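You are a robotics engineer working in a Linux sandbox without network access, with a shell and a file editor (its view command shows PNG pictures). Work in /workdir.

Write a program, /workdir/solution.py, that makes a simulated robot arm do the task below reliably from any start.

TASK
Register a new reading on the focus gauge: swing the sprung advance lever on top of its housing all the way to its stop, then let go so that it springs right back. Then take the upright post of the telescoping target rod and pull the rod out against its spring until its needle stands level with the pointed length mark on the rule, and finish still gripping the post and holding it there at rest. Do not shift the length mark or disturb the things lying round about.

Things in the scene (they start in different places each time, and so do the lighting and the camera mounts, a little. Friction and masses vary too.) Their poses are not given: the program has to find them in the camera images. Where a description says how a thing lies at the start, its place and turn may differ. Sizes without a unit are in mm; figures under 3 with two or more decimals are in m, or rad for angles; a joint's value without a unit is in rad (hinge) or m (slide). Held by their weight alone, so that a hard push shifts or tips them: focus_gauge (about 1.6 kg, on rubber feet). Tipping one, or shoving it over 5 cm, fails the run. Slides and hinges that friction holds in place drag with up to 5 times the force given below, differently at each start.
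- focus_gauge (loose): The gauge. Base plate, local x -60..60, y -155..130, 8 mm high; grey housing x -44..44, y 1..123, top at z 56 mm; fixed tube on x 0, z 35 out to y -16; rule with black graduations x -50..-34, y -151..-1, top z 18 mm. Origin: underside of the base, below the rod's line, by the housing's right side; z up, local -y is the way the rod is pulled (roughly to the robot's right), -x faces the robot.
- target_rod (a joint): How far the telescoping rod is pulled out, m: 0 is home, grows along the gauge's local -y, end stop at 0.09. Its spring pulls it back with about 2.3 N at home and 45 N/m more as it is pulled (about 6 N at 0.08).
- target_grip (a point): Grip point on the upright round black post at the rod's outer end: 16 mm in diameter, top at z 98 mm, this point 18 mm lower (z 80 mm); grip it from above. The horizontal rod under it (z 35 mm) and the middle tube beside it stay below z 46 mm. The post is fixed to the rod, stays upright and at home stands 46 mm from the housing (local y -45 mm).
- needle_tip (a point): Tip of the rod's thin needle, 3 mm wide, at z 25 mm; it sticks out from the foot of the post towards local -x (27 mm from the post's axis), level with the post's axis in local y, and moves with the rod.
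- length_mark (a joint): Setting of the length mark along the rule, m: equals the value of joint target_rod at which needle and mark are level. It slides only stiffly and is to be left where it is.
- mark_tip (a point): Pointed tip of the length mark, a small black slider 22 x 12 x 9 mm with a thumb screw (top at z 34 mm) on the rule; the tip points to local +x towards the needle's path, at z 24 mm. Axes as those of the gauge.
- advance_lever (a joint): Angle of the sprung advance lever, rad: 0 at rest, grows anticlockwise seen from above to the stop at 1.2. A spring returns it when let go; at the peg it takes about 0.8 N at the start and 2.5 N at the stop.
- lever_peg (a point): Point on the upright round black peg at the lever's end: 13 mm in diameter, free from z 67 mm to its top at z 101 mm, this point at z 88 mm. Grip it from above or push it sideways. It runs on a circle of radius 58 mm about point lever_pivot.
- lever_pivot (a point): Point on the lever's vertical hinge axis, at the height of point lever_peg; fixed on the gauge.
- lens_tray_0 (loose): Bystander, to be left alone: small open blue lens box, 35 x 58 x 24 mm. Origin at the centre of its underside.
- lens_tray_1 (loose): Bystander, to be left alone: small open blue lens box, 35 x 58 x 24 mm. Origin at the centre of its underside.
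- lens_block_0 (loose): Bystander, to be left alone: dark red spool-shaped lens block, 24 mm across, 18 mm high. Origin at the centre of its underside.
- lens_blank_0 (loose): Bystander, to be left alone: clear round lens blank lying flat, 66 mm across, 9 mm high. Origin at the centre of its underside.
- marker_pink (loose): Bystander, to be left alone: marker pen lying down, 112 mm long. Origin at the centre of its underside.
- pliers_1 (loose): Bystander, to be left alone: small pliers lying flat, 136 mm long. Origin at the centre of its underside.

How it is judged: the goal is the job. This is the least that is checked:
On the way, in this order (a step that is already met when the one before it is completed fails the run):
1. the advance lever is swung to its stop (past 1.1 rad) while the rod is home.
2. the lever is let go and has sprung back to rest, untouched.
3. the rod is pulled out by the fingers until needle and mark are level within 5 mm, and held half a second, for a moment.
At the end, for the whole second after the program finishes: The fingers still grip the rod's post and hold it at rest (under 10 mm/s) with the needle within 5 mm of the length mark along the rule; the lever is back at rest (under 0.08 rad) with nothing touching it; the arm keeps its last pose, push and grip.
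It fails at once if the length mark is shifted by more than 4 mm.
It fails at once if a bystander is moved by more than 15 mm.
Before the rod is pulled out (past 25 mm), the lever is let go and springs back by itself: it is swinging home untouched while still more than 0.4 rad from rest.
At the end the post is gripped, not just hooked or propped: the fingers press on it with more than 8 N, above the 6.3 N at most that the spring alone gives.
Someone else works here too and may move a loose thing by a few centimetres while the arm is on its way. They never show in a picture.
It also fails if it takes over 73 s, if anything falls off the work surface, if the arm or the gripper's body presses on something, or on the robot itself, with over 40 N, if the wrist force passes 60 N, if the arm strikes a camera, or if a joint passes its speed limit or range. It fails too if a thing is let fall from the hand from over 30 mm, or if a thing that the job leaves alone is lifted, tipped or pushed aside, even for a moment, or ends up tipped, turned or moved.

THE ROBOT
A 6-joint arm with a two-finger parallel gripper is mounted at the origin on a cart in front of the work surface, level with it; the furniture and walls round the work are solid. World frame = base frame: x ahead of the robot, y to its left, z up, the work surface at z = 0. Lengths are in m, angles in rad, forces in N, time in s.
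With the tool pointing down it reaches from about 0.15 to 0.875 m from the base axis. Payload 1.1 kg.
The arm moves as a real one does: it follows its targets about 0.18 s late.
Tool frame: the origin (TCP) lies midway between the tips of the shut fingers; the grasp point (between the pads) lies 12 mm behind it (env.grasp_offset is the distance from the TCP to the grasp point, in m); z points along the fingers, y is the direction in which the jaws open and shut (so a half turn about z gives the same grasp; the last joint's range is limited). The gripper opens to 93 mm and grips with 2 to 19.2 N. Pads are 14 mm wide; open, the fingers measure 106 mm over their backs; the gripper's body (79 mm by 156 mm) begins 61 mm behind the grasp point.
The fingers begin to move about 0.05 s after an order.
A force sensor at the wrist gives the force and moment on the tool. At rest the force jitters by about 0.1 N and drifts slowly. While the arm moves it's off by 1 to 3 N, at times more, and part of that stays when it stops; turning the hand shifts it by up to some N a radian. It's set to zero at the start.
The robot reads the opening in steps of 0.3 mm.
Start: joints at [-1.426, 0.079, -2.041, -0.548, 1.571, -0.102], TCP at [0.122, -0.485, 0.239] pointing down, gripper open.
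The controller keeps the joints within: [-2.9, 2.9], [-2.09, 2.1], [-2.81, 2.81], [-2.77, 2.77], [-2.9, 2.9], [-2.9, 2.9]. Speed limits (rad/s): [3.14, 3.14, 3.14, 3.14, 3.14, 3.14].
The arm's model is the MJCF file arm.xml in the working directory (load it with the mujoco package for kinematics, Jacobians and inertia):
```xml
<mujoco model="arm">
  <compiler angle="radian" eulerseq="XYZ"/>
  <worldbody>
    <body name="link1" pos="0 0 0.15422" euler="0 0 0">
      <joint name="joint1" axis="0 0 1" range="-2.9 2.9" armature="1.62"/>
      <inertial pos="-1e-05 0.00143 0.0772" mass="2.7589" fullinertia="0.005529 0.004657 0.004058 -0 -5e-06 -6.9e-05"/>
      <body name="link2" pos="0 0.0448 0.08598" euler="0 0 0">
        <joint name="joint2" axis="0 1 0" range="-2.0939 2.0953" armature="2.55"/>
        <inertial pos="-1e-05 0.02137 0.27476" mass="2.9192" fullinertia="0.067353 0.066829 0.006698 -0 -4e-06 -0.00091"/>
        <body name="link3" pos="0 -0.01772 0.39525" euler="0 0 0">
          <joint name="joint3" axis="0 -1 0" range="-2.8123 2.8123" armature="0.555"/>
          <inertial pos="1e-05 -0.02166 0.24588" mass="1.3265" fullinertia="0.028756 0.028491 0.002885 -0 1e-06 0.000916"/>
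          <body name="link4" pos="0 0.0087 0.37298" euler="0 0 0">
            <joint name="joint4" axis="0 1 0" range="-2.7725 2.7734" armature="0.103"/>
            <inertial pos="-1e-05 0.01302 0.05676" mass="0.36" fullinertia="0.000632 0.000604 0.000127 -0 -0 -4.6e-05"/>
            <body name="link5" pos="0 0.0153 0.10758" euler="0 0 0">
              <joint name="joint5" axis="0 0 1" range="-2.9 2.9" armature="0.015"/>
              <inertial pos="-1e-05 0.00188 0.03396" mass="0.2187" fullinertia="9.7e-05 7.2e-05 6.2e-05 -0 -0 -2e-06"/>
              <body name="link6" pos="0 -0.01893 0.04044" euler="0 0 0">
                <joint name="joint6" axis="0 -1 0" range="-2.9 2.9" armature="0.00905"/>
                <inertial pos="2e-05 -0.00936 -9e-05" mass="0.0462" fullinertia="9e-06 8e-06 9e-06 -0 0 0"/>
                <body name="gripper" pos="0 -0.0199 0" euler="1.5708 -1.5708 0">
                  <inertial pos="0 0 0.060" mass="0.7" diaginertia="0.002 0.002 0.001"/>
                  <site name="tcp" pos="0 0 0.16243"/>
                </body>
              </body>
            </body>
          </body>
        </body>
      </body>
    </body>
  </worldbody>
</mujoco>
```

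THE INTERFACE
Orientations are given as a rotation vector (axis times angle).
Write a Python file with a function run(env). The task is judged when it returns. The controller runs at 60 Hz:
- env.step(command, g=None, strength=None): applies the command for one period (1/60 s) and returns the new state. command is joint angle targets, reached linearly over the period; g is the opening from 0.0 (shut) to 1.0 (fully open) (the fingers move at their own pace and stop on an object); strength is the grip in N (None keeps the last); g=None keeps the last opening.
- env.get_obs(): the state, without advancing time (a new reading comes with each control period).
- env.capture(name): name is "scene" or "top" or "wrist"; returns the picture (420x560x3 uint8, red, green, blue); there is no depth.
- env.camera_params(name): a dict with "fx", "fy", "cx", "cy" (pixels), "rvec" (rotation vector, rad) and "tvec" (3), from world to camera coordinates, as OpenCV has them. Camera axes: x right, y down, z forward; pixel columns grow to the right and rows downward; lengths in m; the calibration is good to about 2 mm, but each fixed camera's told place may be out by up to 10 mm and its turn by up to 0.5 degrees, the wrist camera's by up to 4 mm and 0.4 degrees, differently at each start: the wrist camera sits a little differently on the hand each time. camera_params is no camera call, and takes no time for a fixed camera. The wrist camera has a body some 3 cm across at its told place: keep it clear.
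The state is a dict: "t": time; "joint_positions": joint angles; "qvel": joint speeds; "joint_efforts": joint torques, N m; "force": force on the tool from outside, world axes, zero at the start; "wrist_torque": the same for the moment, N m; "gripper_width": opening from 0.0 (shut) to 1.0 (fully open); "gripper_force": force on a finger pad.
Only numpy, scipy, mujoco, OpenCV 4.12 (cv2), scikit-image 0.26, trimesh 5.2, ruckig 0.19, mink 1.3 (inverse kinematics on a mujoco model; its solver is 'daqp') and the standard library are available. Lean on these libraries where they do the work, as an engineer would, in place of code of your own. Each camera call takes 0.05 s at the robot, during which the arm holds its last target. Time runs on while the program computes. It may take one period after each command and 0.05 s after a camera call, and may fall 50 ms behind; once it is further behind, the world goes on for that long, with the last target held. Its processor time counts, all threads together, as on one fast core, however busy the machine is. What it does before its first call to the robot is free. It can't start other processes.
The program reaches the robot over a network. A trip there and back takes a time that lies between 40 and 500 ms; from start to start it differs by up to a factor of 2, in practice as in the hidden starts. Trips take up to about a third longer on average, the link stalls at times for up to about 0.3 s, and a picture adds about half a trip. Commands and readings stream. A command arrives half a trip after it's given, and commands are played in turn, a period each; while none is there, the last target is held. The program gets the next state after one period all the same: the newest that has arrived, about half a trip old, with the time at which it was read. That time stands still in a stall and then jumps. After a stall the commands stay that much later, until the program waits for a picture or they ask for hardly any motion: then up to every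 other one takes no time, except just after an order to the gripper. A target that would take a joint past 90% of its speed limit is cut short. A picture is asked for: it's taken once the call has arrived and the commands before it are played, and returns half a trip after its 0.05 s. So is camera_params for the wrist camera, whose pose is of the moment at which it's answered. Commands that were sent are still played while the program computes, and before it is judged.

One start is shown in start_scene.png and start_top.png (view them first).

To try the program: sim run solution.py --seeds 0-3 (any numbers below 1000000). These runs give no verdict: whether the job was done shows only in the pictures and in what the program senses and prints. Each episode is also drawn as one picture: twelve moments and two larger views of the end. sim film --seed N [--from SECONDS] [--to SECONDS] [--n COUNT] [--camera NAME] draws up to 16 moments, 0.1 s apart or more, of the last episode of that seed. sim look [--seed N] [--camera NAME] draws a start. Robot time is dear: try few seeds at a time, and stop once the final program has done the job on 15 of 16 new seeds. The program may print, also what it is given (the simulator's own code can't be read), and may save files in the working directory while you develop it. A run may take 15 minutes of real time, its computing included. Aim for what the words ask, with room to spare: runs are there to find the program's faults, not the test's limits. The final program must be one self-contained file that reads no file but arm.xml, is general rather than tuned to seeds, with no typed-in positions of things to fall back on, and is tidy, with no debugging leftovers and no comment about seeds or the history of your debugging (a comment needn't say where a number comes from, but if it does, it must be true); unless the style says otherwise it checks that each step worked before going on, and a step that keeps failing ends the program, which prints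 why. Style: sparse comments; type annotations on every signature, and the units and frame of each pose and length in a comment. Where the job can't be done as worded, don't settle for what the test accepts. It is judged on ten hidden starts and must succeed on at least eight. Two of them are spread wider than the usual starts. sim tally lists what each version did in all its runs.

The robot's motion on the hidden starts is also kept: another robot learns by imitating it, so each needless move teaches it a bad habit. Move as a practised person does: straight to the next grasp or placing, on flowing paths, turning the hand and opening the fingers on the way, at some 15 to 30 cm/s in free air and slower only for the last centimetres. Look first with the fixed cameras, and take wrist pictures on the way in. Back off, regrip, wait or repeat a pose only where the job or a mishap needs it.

View /workdir/start_scene.png

View /workdir/start_top.png

```bash
cd /workdir; ls -la; cat arm.xml | head -5; sim --help; sim run --help; sim look --help; sim film --help; nproc
```

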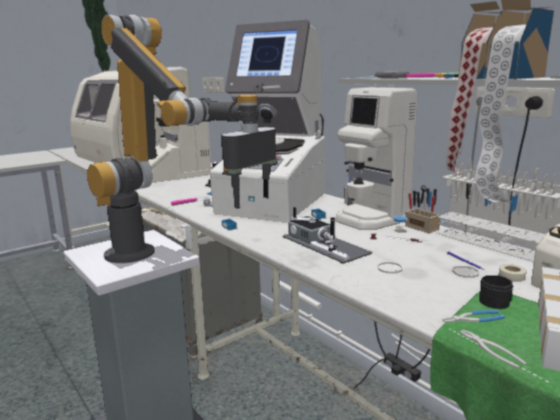

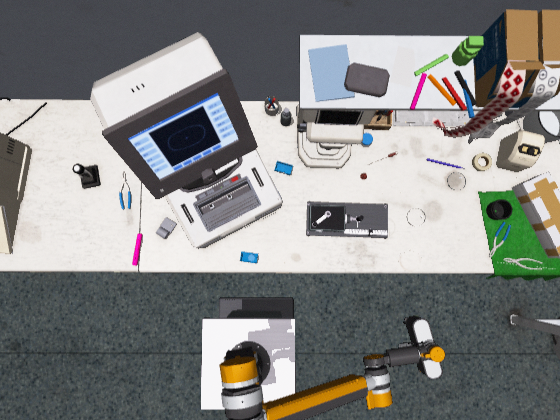

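```text
total 668
drwxr-xr-x  3 agent agent   4096 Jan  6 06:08 .
drwxr-xr-x 23 root  root    4096 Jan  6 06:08 ..
-rw-r--r--  1 agent agent   2072 Jan  1  1970 arm.xml
drwxr-xr-x  2 agent agent   4096 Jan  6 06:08 pics
-rw-r--r--  1 agent agent 276962 Jan  1  1970 start_scene.png
-rw-r--r--  1 agent agent 387787 Jan  1  1970 start_top.png
<mujoco model="arm">
  <compiler angle="radian" eulerseq="XYZ"/>
  <worldbody>
    <body name="link1" pos="0 0 0.15422" euler="0 0 0">
      <joint name="joint1" axis="0 0 1" range="-2.9 2.9" armature="1.62"/>
usage: sim [-h] {run,look,film,tally} ...

positional arguments:
  {run,look,film,tally}

options:
  -h, --help            show this help message and exit
usage: sim run [-h] [--seeds SEEDS] [--film] program

positional arguments:
  program

options:
  -h, --help     show this help message and exit
  --seeds SEEDS
  --film
usage: sim look [-h] [--seed SEED] [--camera CAMERA]

options:
  -h, --help       show this help message and exit
  --seed SEED
  --camera CAMERA
usage: sim film [-h] [--seed SEED] [--from START] [--to STOP] [--n N]
                [--camera CAMERA]

options:
  -h, --help       show this help message and exit
  --seed SEED
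  --from START
  --to STOP
  --n N
  --camera CAMERA
4
```

```bash
cd /workdir; for s in 0 1 2 3; do sim look --seed $s --camera top; sim look --seed $s --camera scene; done; sim look --seed 0 --camera wrist; ls pics; python -c "
import cv2
a=cv2.imread('start_top.png');b=cv2.imread('start_scene.png');print(a.shape)
cv2.imwrite('pics/z.png',np:=__import__('numpy').vstack([cv2.resize(a[180:260,290:410],None,fx=8,fy=8,interpolation=cv2.INTER_CUBIC),cv2.resize(b[195:275,270:390],None,fx=8,fy=8,interpolation=cv2.INTER_CUBIC)]))"
```

View /workdir/pics/z.png

```text
picture: /workdir/pics/look_1.png
picture: /workdir/pics/look_2.png
picture: /workdir/pics/look_3.png
picture: /workdir/pics/look_4.png
picture: /workdir/pics/look_5.png
picture: /workdir/pics/look_6.png
picture: /workdir/pics/look_7.png
picture: /workdir/pics/look_8.png
picture: /workdir/pics/look_9.png
look_1.png
look_2.png
look_3.png
look_4.png
look_5.png
look_6.png
look_7.png
look_8.png
look_9.png
(420, 560, 3)
```

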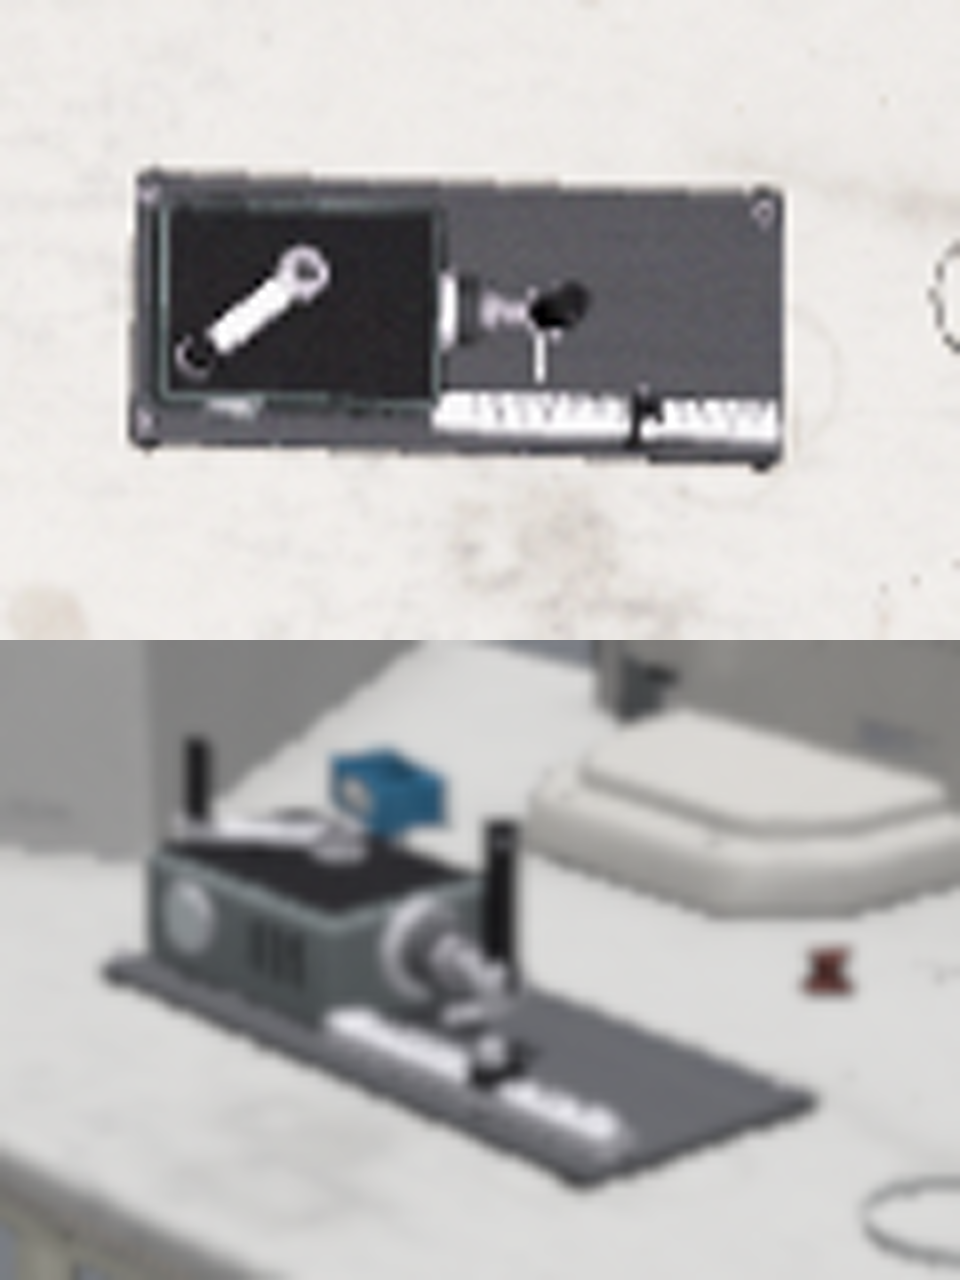

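```bash
cd /workdir; python -c "
import cv2,numpy as np
im=[cv2.imread(f'pics/look_{i}.png') for i in range(1,10)];print([i.shape for i in im])
cv2.imwrite('pics/z.png',np.vstack([np.hstack(im[0:8:2][:2]),np.hstack(im[0:8:2][2:]),np.hstack(im[1:8:2][:2]),np.hstack(im[1:8:2][2:])]))"
```

View /workdir/pics/z.png

View /workdir/pics/look_9.png

```text
[(420, 560, 3), (420, 560, 3), (420, 560, 3), (420, 560, 3), (420, 560, 3), (420, 560, 3), (420, 560, 3), (420, 560, 3), (420, 560, 3)]
```

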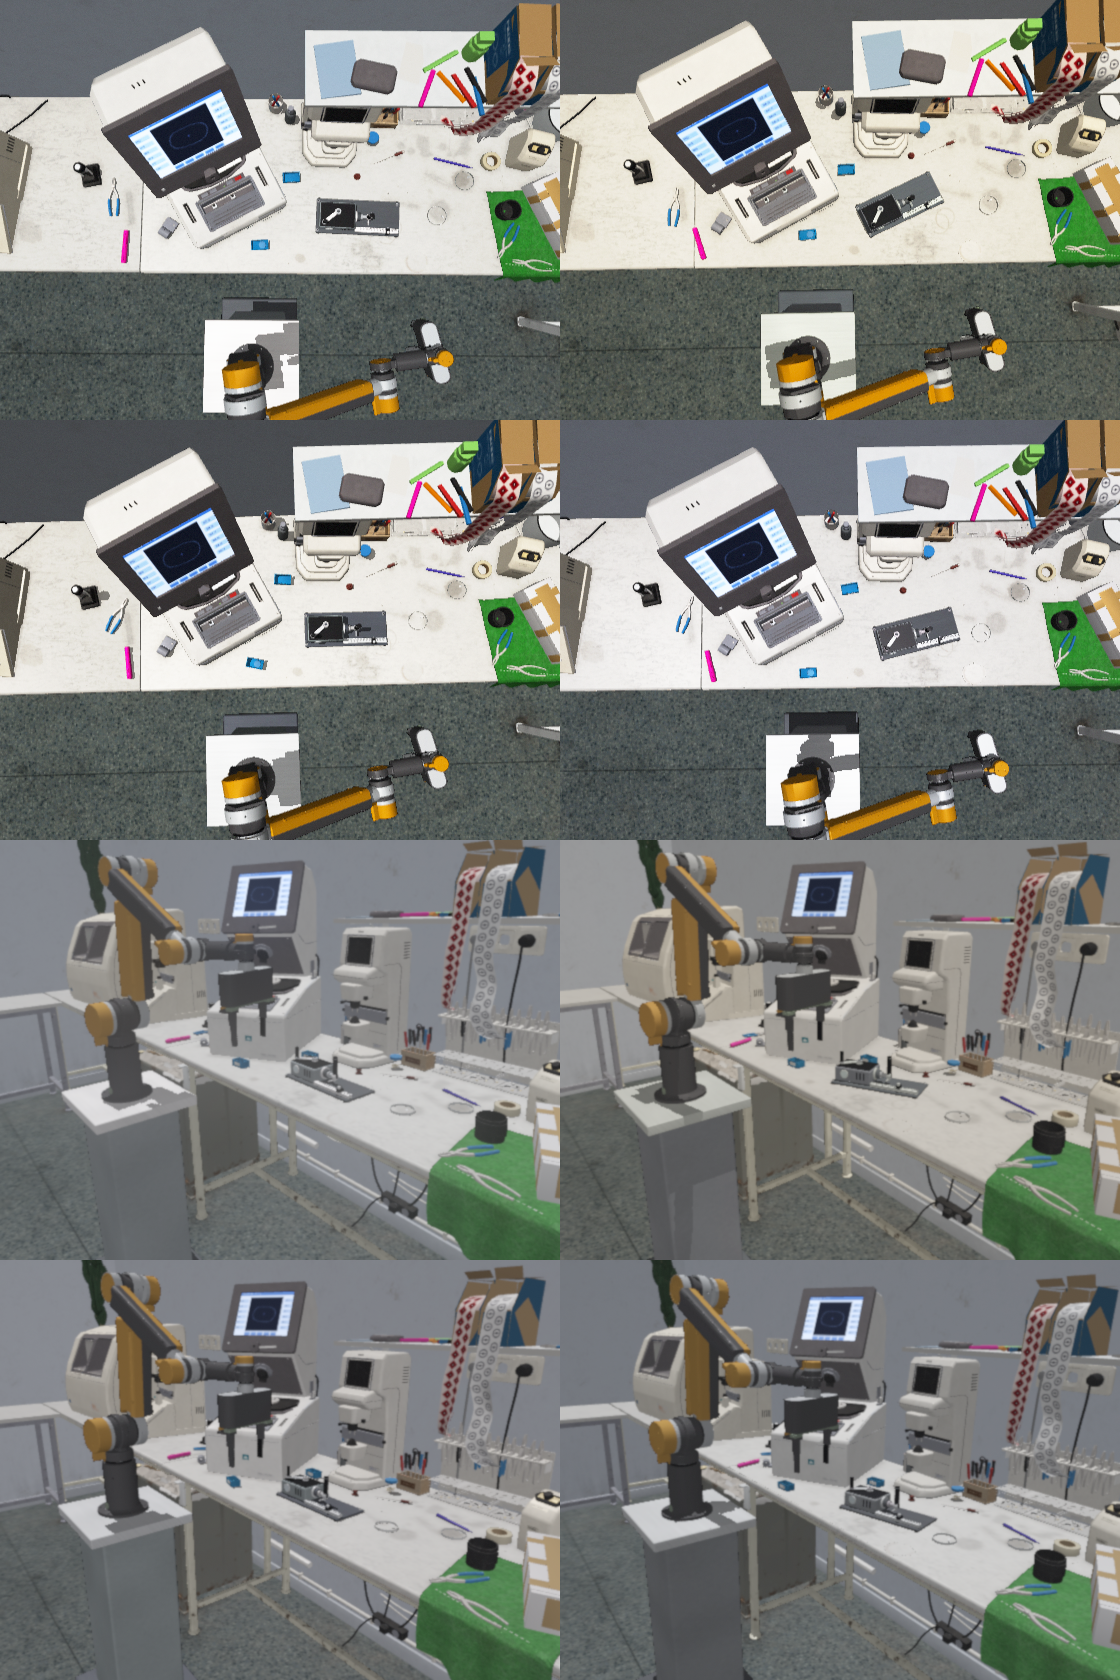

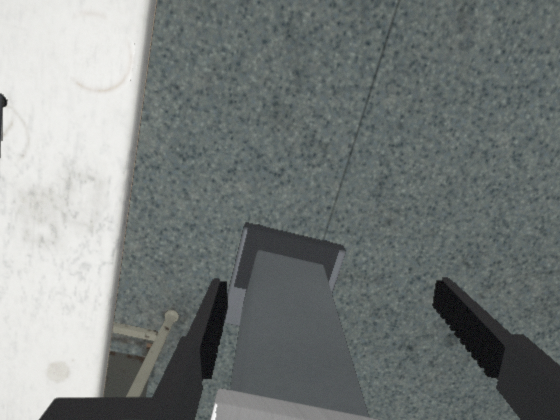

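```bash
cd /workdir; mkdir -p data; cat > probe0.py <<'E'
import numpy as np, pickle, time
def run(env):
    o=env.get_obs(); print(o, env.grasp_offset, [a for a in dir(env) if a[0]!='_'])
    d={'obs':o}
    for n in ['top','scene','wrist']:
        d[n]=(env.capture(n),env.camera_params(n)); print(n,d[n][1],env.get_obs()['t'])
    for i in range(5): print(env.step(o['joint_positions'])['t'])
    pickle.dump(d,open('data/p0.pkl','wb'))
E
sim run probe0.py --seeds 0; ls data
```

```text
seed 0: ran (1.96 s)
  peaks (forces smoothed over 0.04 s; joint_speed as a share of its limit): {'wrist_N': 0.04, 'joint_speed': 0.0}
  printed:
    {'t': 0.0, 'joint_positions': array([-1.42630107,  0.07925319, -2.04053658, -0.5476197 ,  1.57080222,
           -0.10230264]), 'qvel': array([ 4.36669880e-04,  4.39101398e-05, -8.44411429e-04,  1.98885530e-04,
           -3.50369902e-04,  1.47122720e-04]), 'joint_efforts': array([ 7.70427681e-03, -9.89567924e+00,  9.53530796e+00, -1.67089626e+00,
           -4.19657746e-03,  3.99813907e-03]), 'force': array([0., 0., 0.]), 'wrist_torque': array([-3.71193880e-05, -5.22281648e-04,  3.15933600e-04]), 'gripper_force': 0.0, 'gripper_width': 0.9988079896907216} 0.0115 ['IKError', 'camera_params', 'capture', 'get_obs', 'grasp_offset', 'step']
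    top {'fx': 474.06725954781234, 'fy': 474.06725954781234, 'cx': 278.51213026569445, 'cy': 206.801819454341, 'rvec': array([ 2.16665894, -2.16690816,  0.11787418]), 'tvec': array([-0.08786574,  0.53588071,  1.58403312])} 0.1167
    scene {'fx': 465.7462278129757, 'fy': 465.7462278129757, 'cx': 278.4040946679963, 'cy': 204.4095695638361, 'rvec': array([ 1.75526714, -0.65288642,  0.44530694]), 'tvec': array([-0.46596178,  0.15985095,  1.42574167])} 0.275
    wrist {'fx': 351.2467008840479, 'fy': 351.2467008840479, 'cx': 276.62171761410184, 'cy': 213.72978267249832, 'rvec': array([-0.3801717 ,  3.04315531,  0.47185668]), 'tvec': array([0.0216138 , 0.43692096, 0.53820937])} 0.5
    0.5167
    0.5333
    0.55
    0.5667
    0.5833
seed 0 drawn, picture: /workdir/pics/film_1_0.png
1 run
p0.pkl
```

```bash
cd /workdir; cat > k.py <<'E'
import numpy as np, pickle, mujoco, cv2
from scipy.spatial.transform import Rotation as R
np.set_printoptions(precision=4,suppress=True)
m=mujoco.MjModel.from_xml_path('arm.xml');dd=mujoco.MjData(m)
def fk(q):
    dd.qpos[:]=q;mujoco.mj_kinematics(m,dd);return dd.site_xpos[0].copy(),dd.site_xmat[0].reshape(3,3).copy()
def cam(p):
    Rm=R.from_rotvec(p['rvec']).as_matrix();return Rm,-Rm.T@p['tvec']
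def back(p,u,v,z):
    Rm,c=cam(p);d=Rm.T@np.array([(u-p['cx'])/p['fx'],(v-p['cy'])/p['fy'],1]);return c+d*(z-c[2])/d[2]
def proj(p,X):
    Rm,c=cam(p);Y=(np.atleast_2d(X)-c)@Rm.T;return np.c_[p['fx']*Y[:,0]/Y[:,2]+p['cx'],p['fy']*Y[:,1]/Y[:,2]+p['cy']]
E
python -c "
from k import *
d=pickle.load(open('data/p0.pkl','rb'))
p,T=fk(d['obs']['joint_positions']);print(p,T)
for n in ['top','scene','wrist']: print(n,*cam(d[n][1]))
Rm,c=cam(d['wrist'][1]);print(T.T@(c-p),T.T@Rm.T)
P=d['top'][1]
for uv in [(317,198),(399,201),(398,237),(316,234)]: print(back(P,*uv,.008))
print('big machine',back(P,287,208,.1),back(P,255,150,.2),back(P,196,248,.1))
print('lensmeter',back(P,330,166,.03),back(P,340,143,.3))
"
```

```text
[ 0.1221 -0.4847  0.2381] [[ 0.2443 -0.9697 -0.0002]
 [-0.9697 -0.2443  0.0014]
 [-0.0014 -0.0001 -1.    ]]
top [[-0.0002 -1.      0.0013]
 [-0.9942  0.     -0.1072]
 [ 0.1072 -0.0013 -0.9942]] [ 0.363  -0.0859  1.6325]
scene [[ 0.773  -0.6335 -0.034 ]
 [-0.1996 -0.1919 -0.9609]
 [ 0.6022  0.7496 -0.2747]] [-0.4665 -1.3332  0.5295]
wrist [[-0.9692 -0.2461  0.0007]
 [-0.2344  0.9238  0.3029]
 [-0.0752  0.2934 -0.953 ]] [ 0.1638 -0.5562  0.3806]
[ 0.0794 -0.0229 -0.1426] [[ 0.0019 -0.9534 -0.3016]
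 [ 1.      0.0015  0.0014]
 [-0.0008 -0.3016  0.9534]]
[ 0.5687 -0.2209  0.008 ]
[ 0.5582 -0.5039  0.008 ]
[ 0.4341 -0.4971  0.008 ]
[ 0.4444 -0.2164  0.008 ]
big machine [ 0.5243 -0.1154  0.1   ] [ 0.6933 -0.0154  0.2   ] [0.3948 0.1779 0.1   ]
lensmeter [ 0.6766 -0.2647  0.03  ] [ 0.6907 -0.264   0.3   ]
```

```bash
cd /workdir; cat > base.py <<'E'
import numpy as np, mujoco, mink, cv2, pickle, time
from scipy.spatial.transform import Rotation
DT=1/60
def rotz(a): return Rotation.from_euler('z',a).as_matrix()
def down(yaw): return rotz(yaw)@np.diag([1.,-1,-1])
class Arm:
    def __init__(s,env):
        s.m=mujoco.MjModel.from_xml_path('arm.xml'); s.d=mujoco.MjData(s.m)
        s.cfg=mink.Configuration(s.m); s.task=mink.FrameTask('tcp','site',1.0,0.3)
        s.env=env; s.o=env.get_obs(); s.q=s.o['joint_positions'].copy(); s.cfg.update(s.q)
        p,T=s.fk(s.q); s.pose=np.r_[p,np.arctan2(T[1,0],T[0,0])]; s.log=[]
    def fk(s,q):
        s.d.qpos[:]=q; mujoco.mj_kinematics(s.m,s.d); return s.d.site_xpos[0].copy(),s.d.site_xmat[0].reshape(3,3).copy()
    def send(s,pose,g=None,st=None):
        s.task.set_target(mink.SE3.from_rotation_and_translation(mink.SO3.from_matrix(down(pose[3])),pose[:3]))
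        for _ in range(2): s.cfg.integrate_inplace(mink.solve_ik(s.cfg,[s.task],DT,'daqp',damping=1e-9),DT)
        s.pose=np.array(pose); s.o=s.env.step(s.cfg.q,g,st); s.log.append((s.pose,s.cfg.q.copy(),s.o))
    def move(s,goal,T,g=None):
        a=s.pose.copy(); n=int(T*60)
        for i in range(1,n+1):
            u=i/n; s.send(a+(np.array(goal)-a)*(10*u**3-15*u**4+6*u**5),g)
    def wait(s,T,g=None,st=None):
        for i in range(int(T*60)): s.send(s.pose,g,st)
E
cat > probe1_body.py <<'E'
def run(env):
    a=Arm(env); D={'top':(env.capture('top'),env.camera_params('top')),'scene':(env.capture('scene'),env.camera_params('scene')),'w':[]}
    r=np.radians
    for goal,T,g in [([.49,-.33,.22,r(-90)],2.2,1),([.48,-.27,.14,r(-140)],1.3,1),([.50,-.27,.13,r(-90)],1.1,.5),([.50,-.36,.125,r(-90)],1,.5),([.50,-.36,.125,r(-165)],1.4,0),([.47,-.36,.125,r(-30)],2,.2)]:
        a.move(goal,T,g); a.wait(.6)
        D['w'].append((env.capture('wrist'),env.camera_params('wrist'),env.get_obs()))
        print(a.fk(a.o['joint_positions'])[0]-a.pose[:3],a.o['force'],a.o['t'])
    D['top2']=env.capture('top');D['scene2']=env.capture('scene')
    D['log']=a.log
    pickle.dump(D,open('data/p1_%d.pkl'%int(time.time()),'wb'))
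E
cat base.py probe1_body.py > probe1.py; sim run probe1.py --seeds 0; ls data
python -c "
from k import *
import glob
D=pickle.load(open(sorted(glob.glob('data/p1_*'))[-1],'rb'))
im=[w[0][...,::-1] for w in D['w']]
cv2.imwrite('pics/z.png',cv2.resize(np.vstack([np.hstack(im[i:i+2]) for i in (0,2,4)]),None,fx=1.4,fy=1.4,interpolation=cv2.INTER_CUBIC))"
```

View /workdir/pics/z.png

```text
seed 0: ran (15.88 s)
  peaks (forces smoothed over 0.04 s; joint_speed as a share of its limit): {'wrist_N': 0.37, 'joint_speed': 0.7}
  printed:
    [-1.12856863e-04 -9.92855318e-05  5.60475448e-05] [ 0.26373889  0.03705374 -0.24370398] 3.075
    [ 6.02165001e-05 -1.03664341e-04  1.38026615e-04] [ 0.55014383 -0.71826826 -0.14763771] 5.2083
    [-1.12085236e-04  5.27557348e-05 -7.47496039e-05] [-0.24054329  0.22494763 -0.09533288] 7.1333
    [8.67774090e-05 1.76506716e-04 7.23095127e-05] [ 0.23121151  0.09505669 -0.01339735] 8.9583
    [-3.27863346e-06  1.74513771e-06 -2.58610242e-06] [ 0.54941702 -0.75590729 -0.16744109] 11.1917
    [ 4.18627789e-05 -2.14041466e-05 -4.40987361e-05] [-0.70157106  0.02855186  0.11386423] 14.0167
seed 0 drawn, picture: /workdir/pics/film_2_0.png
1 run
p0.pkl
p1_1799215940.pkl
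```

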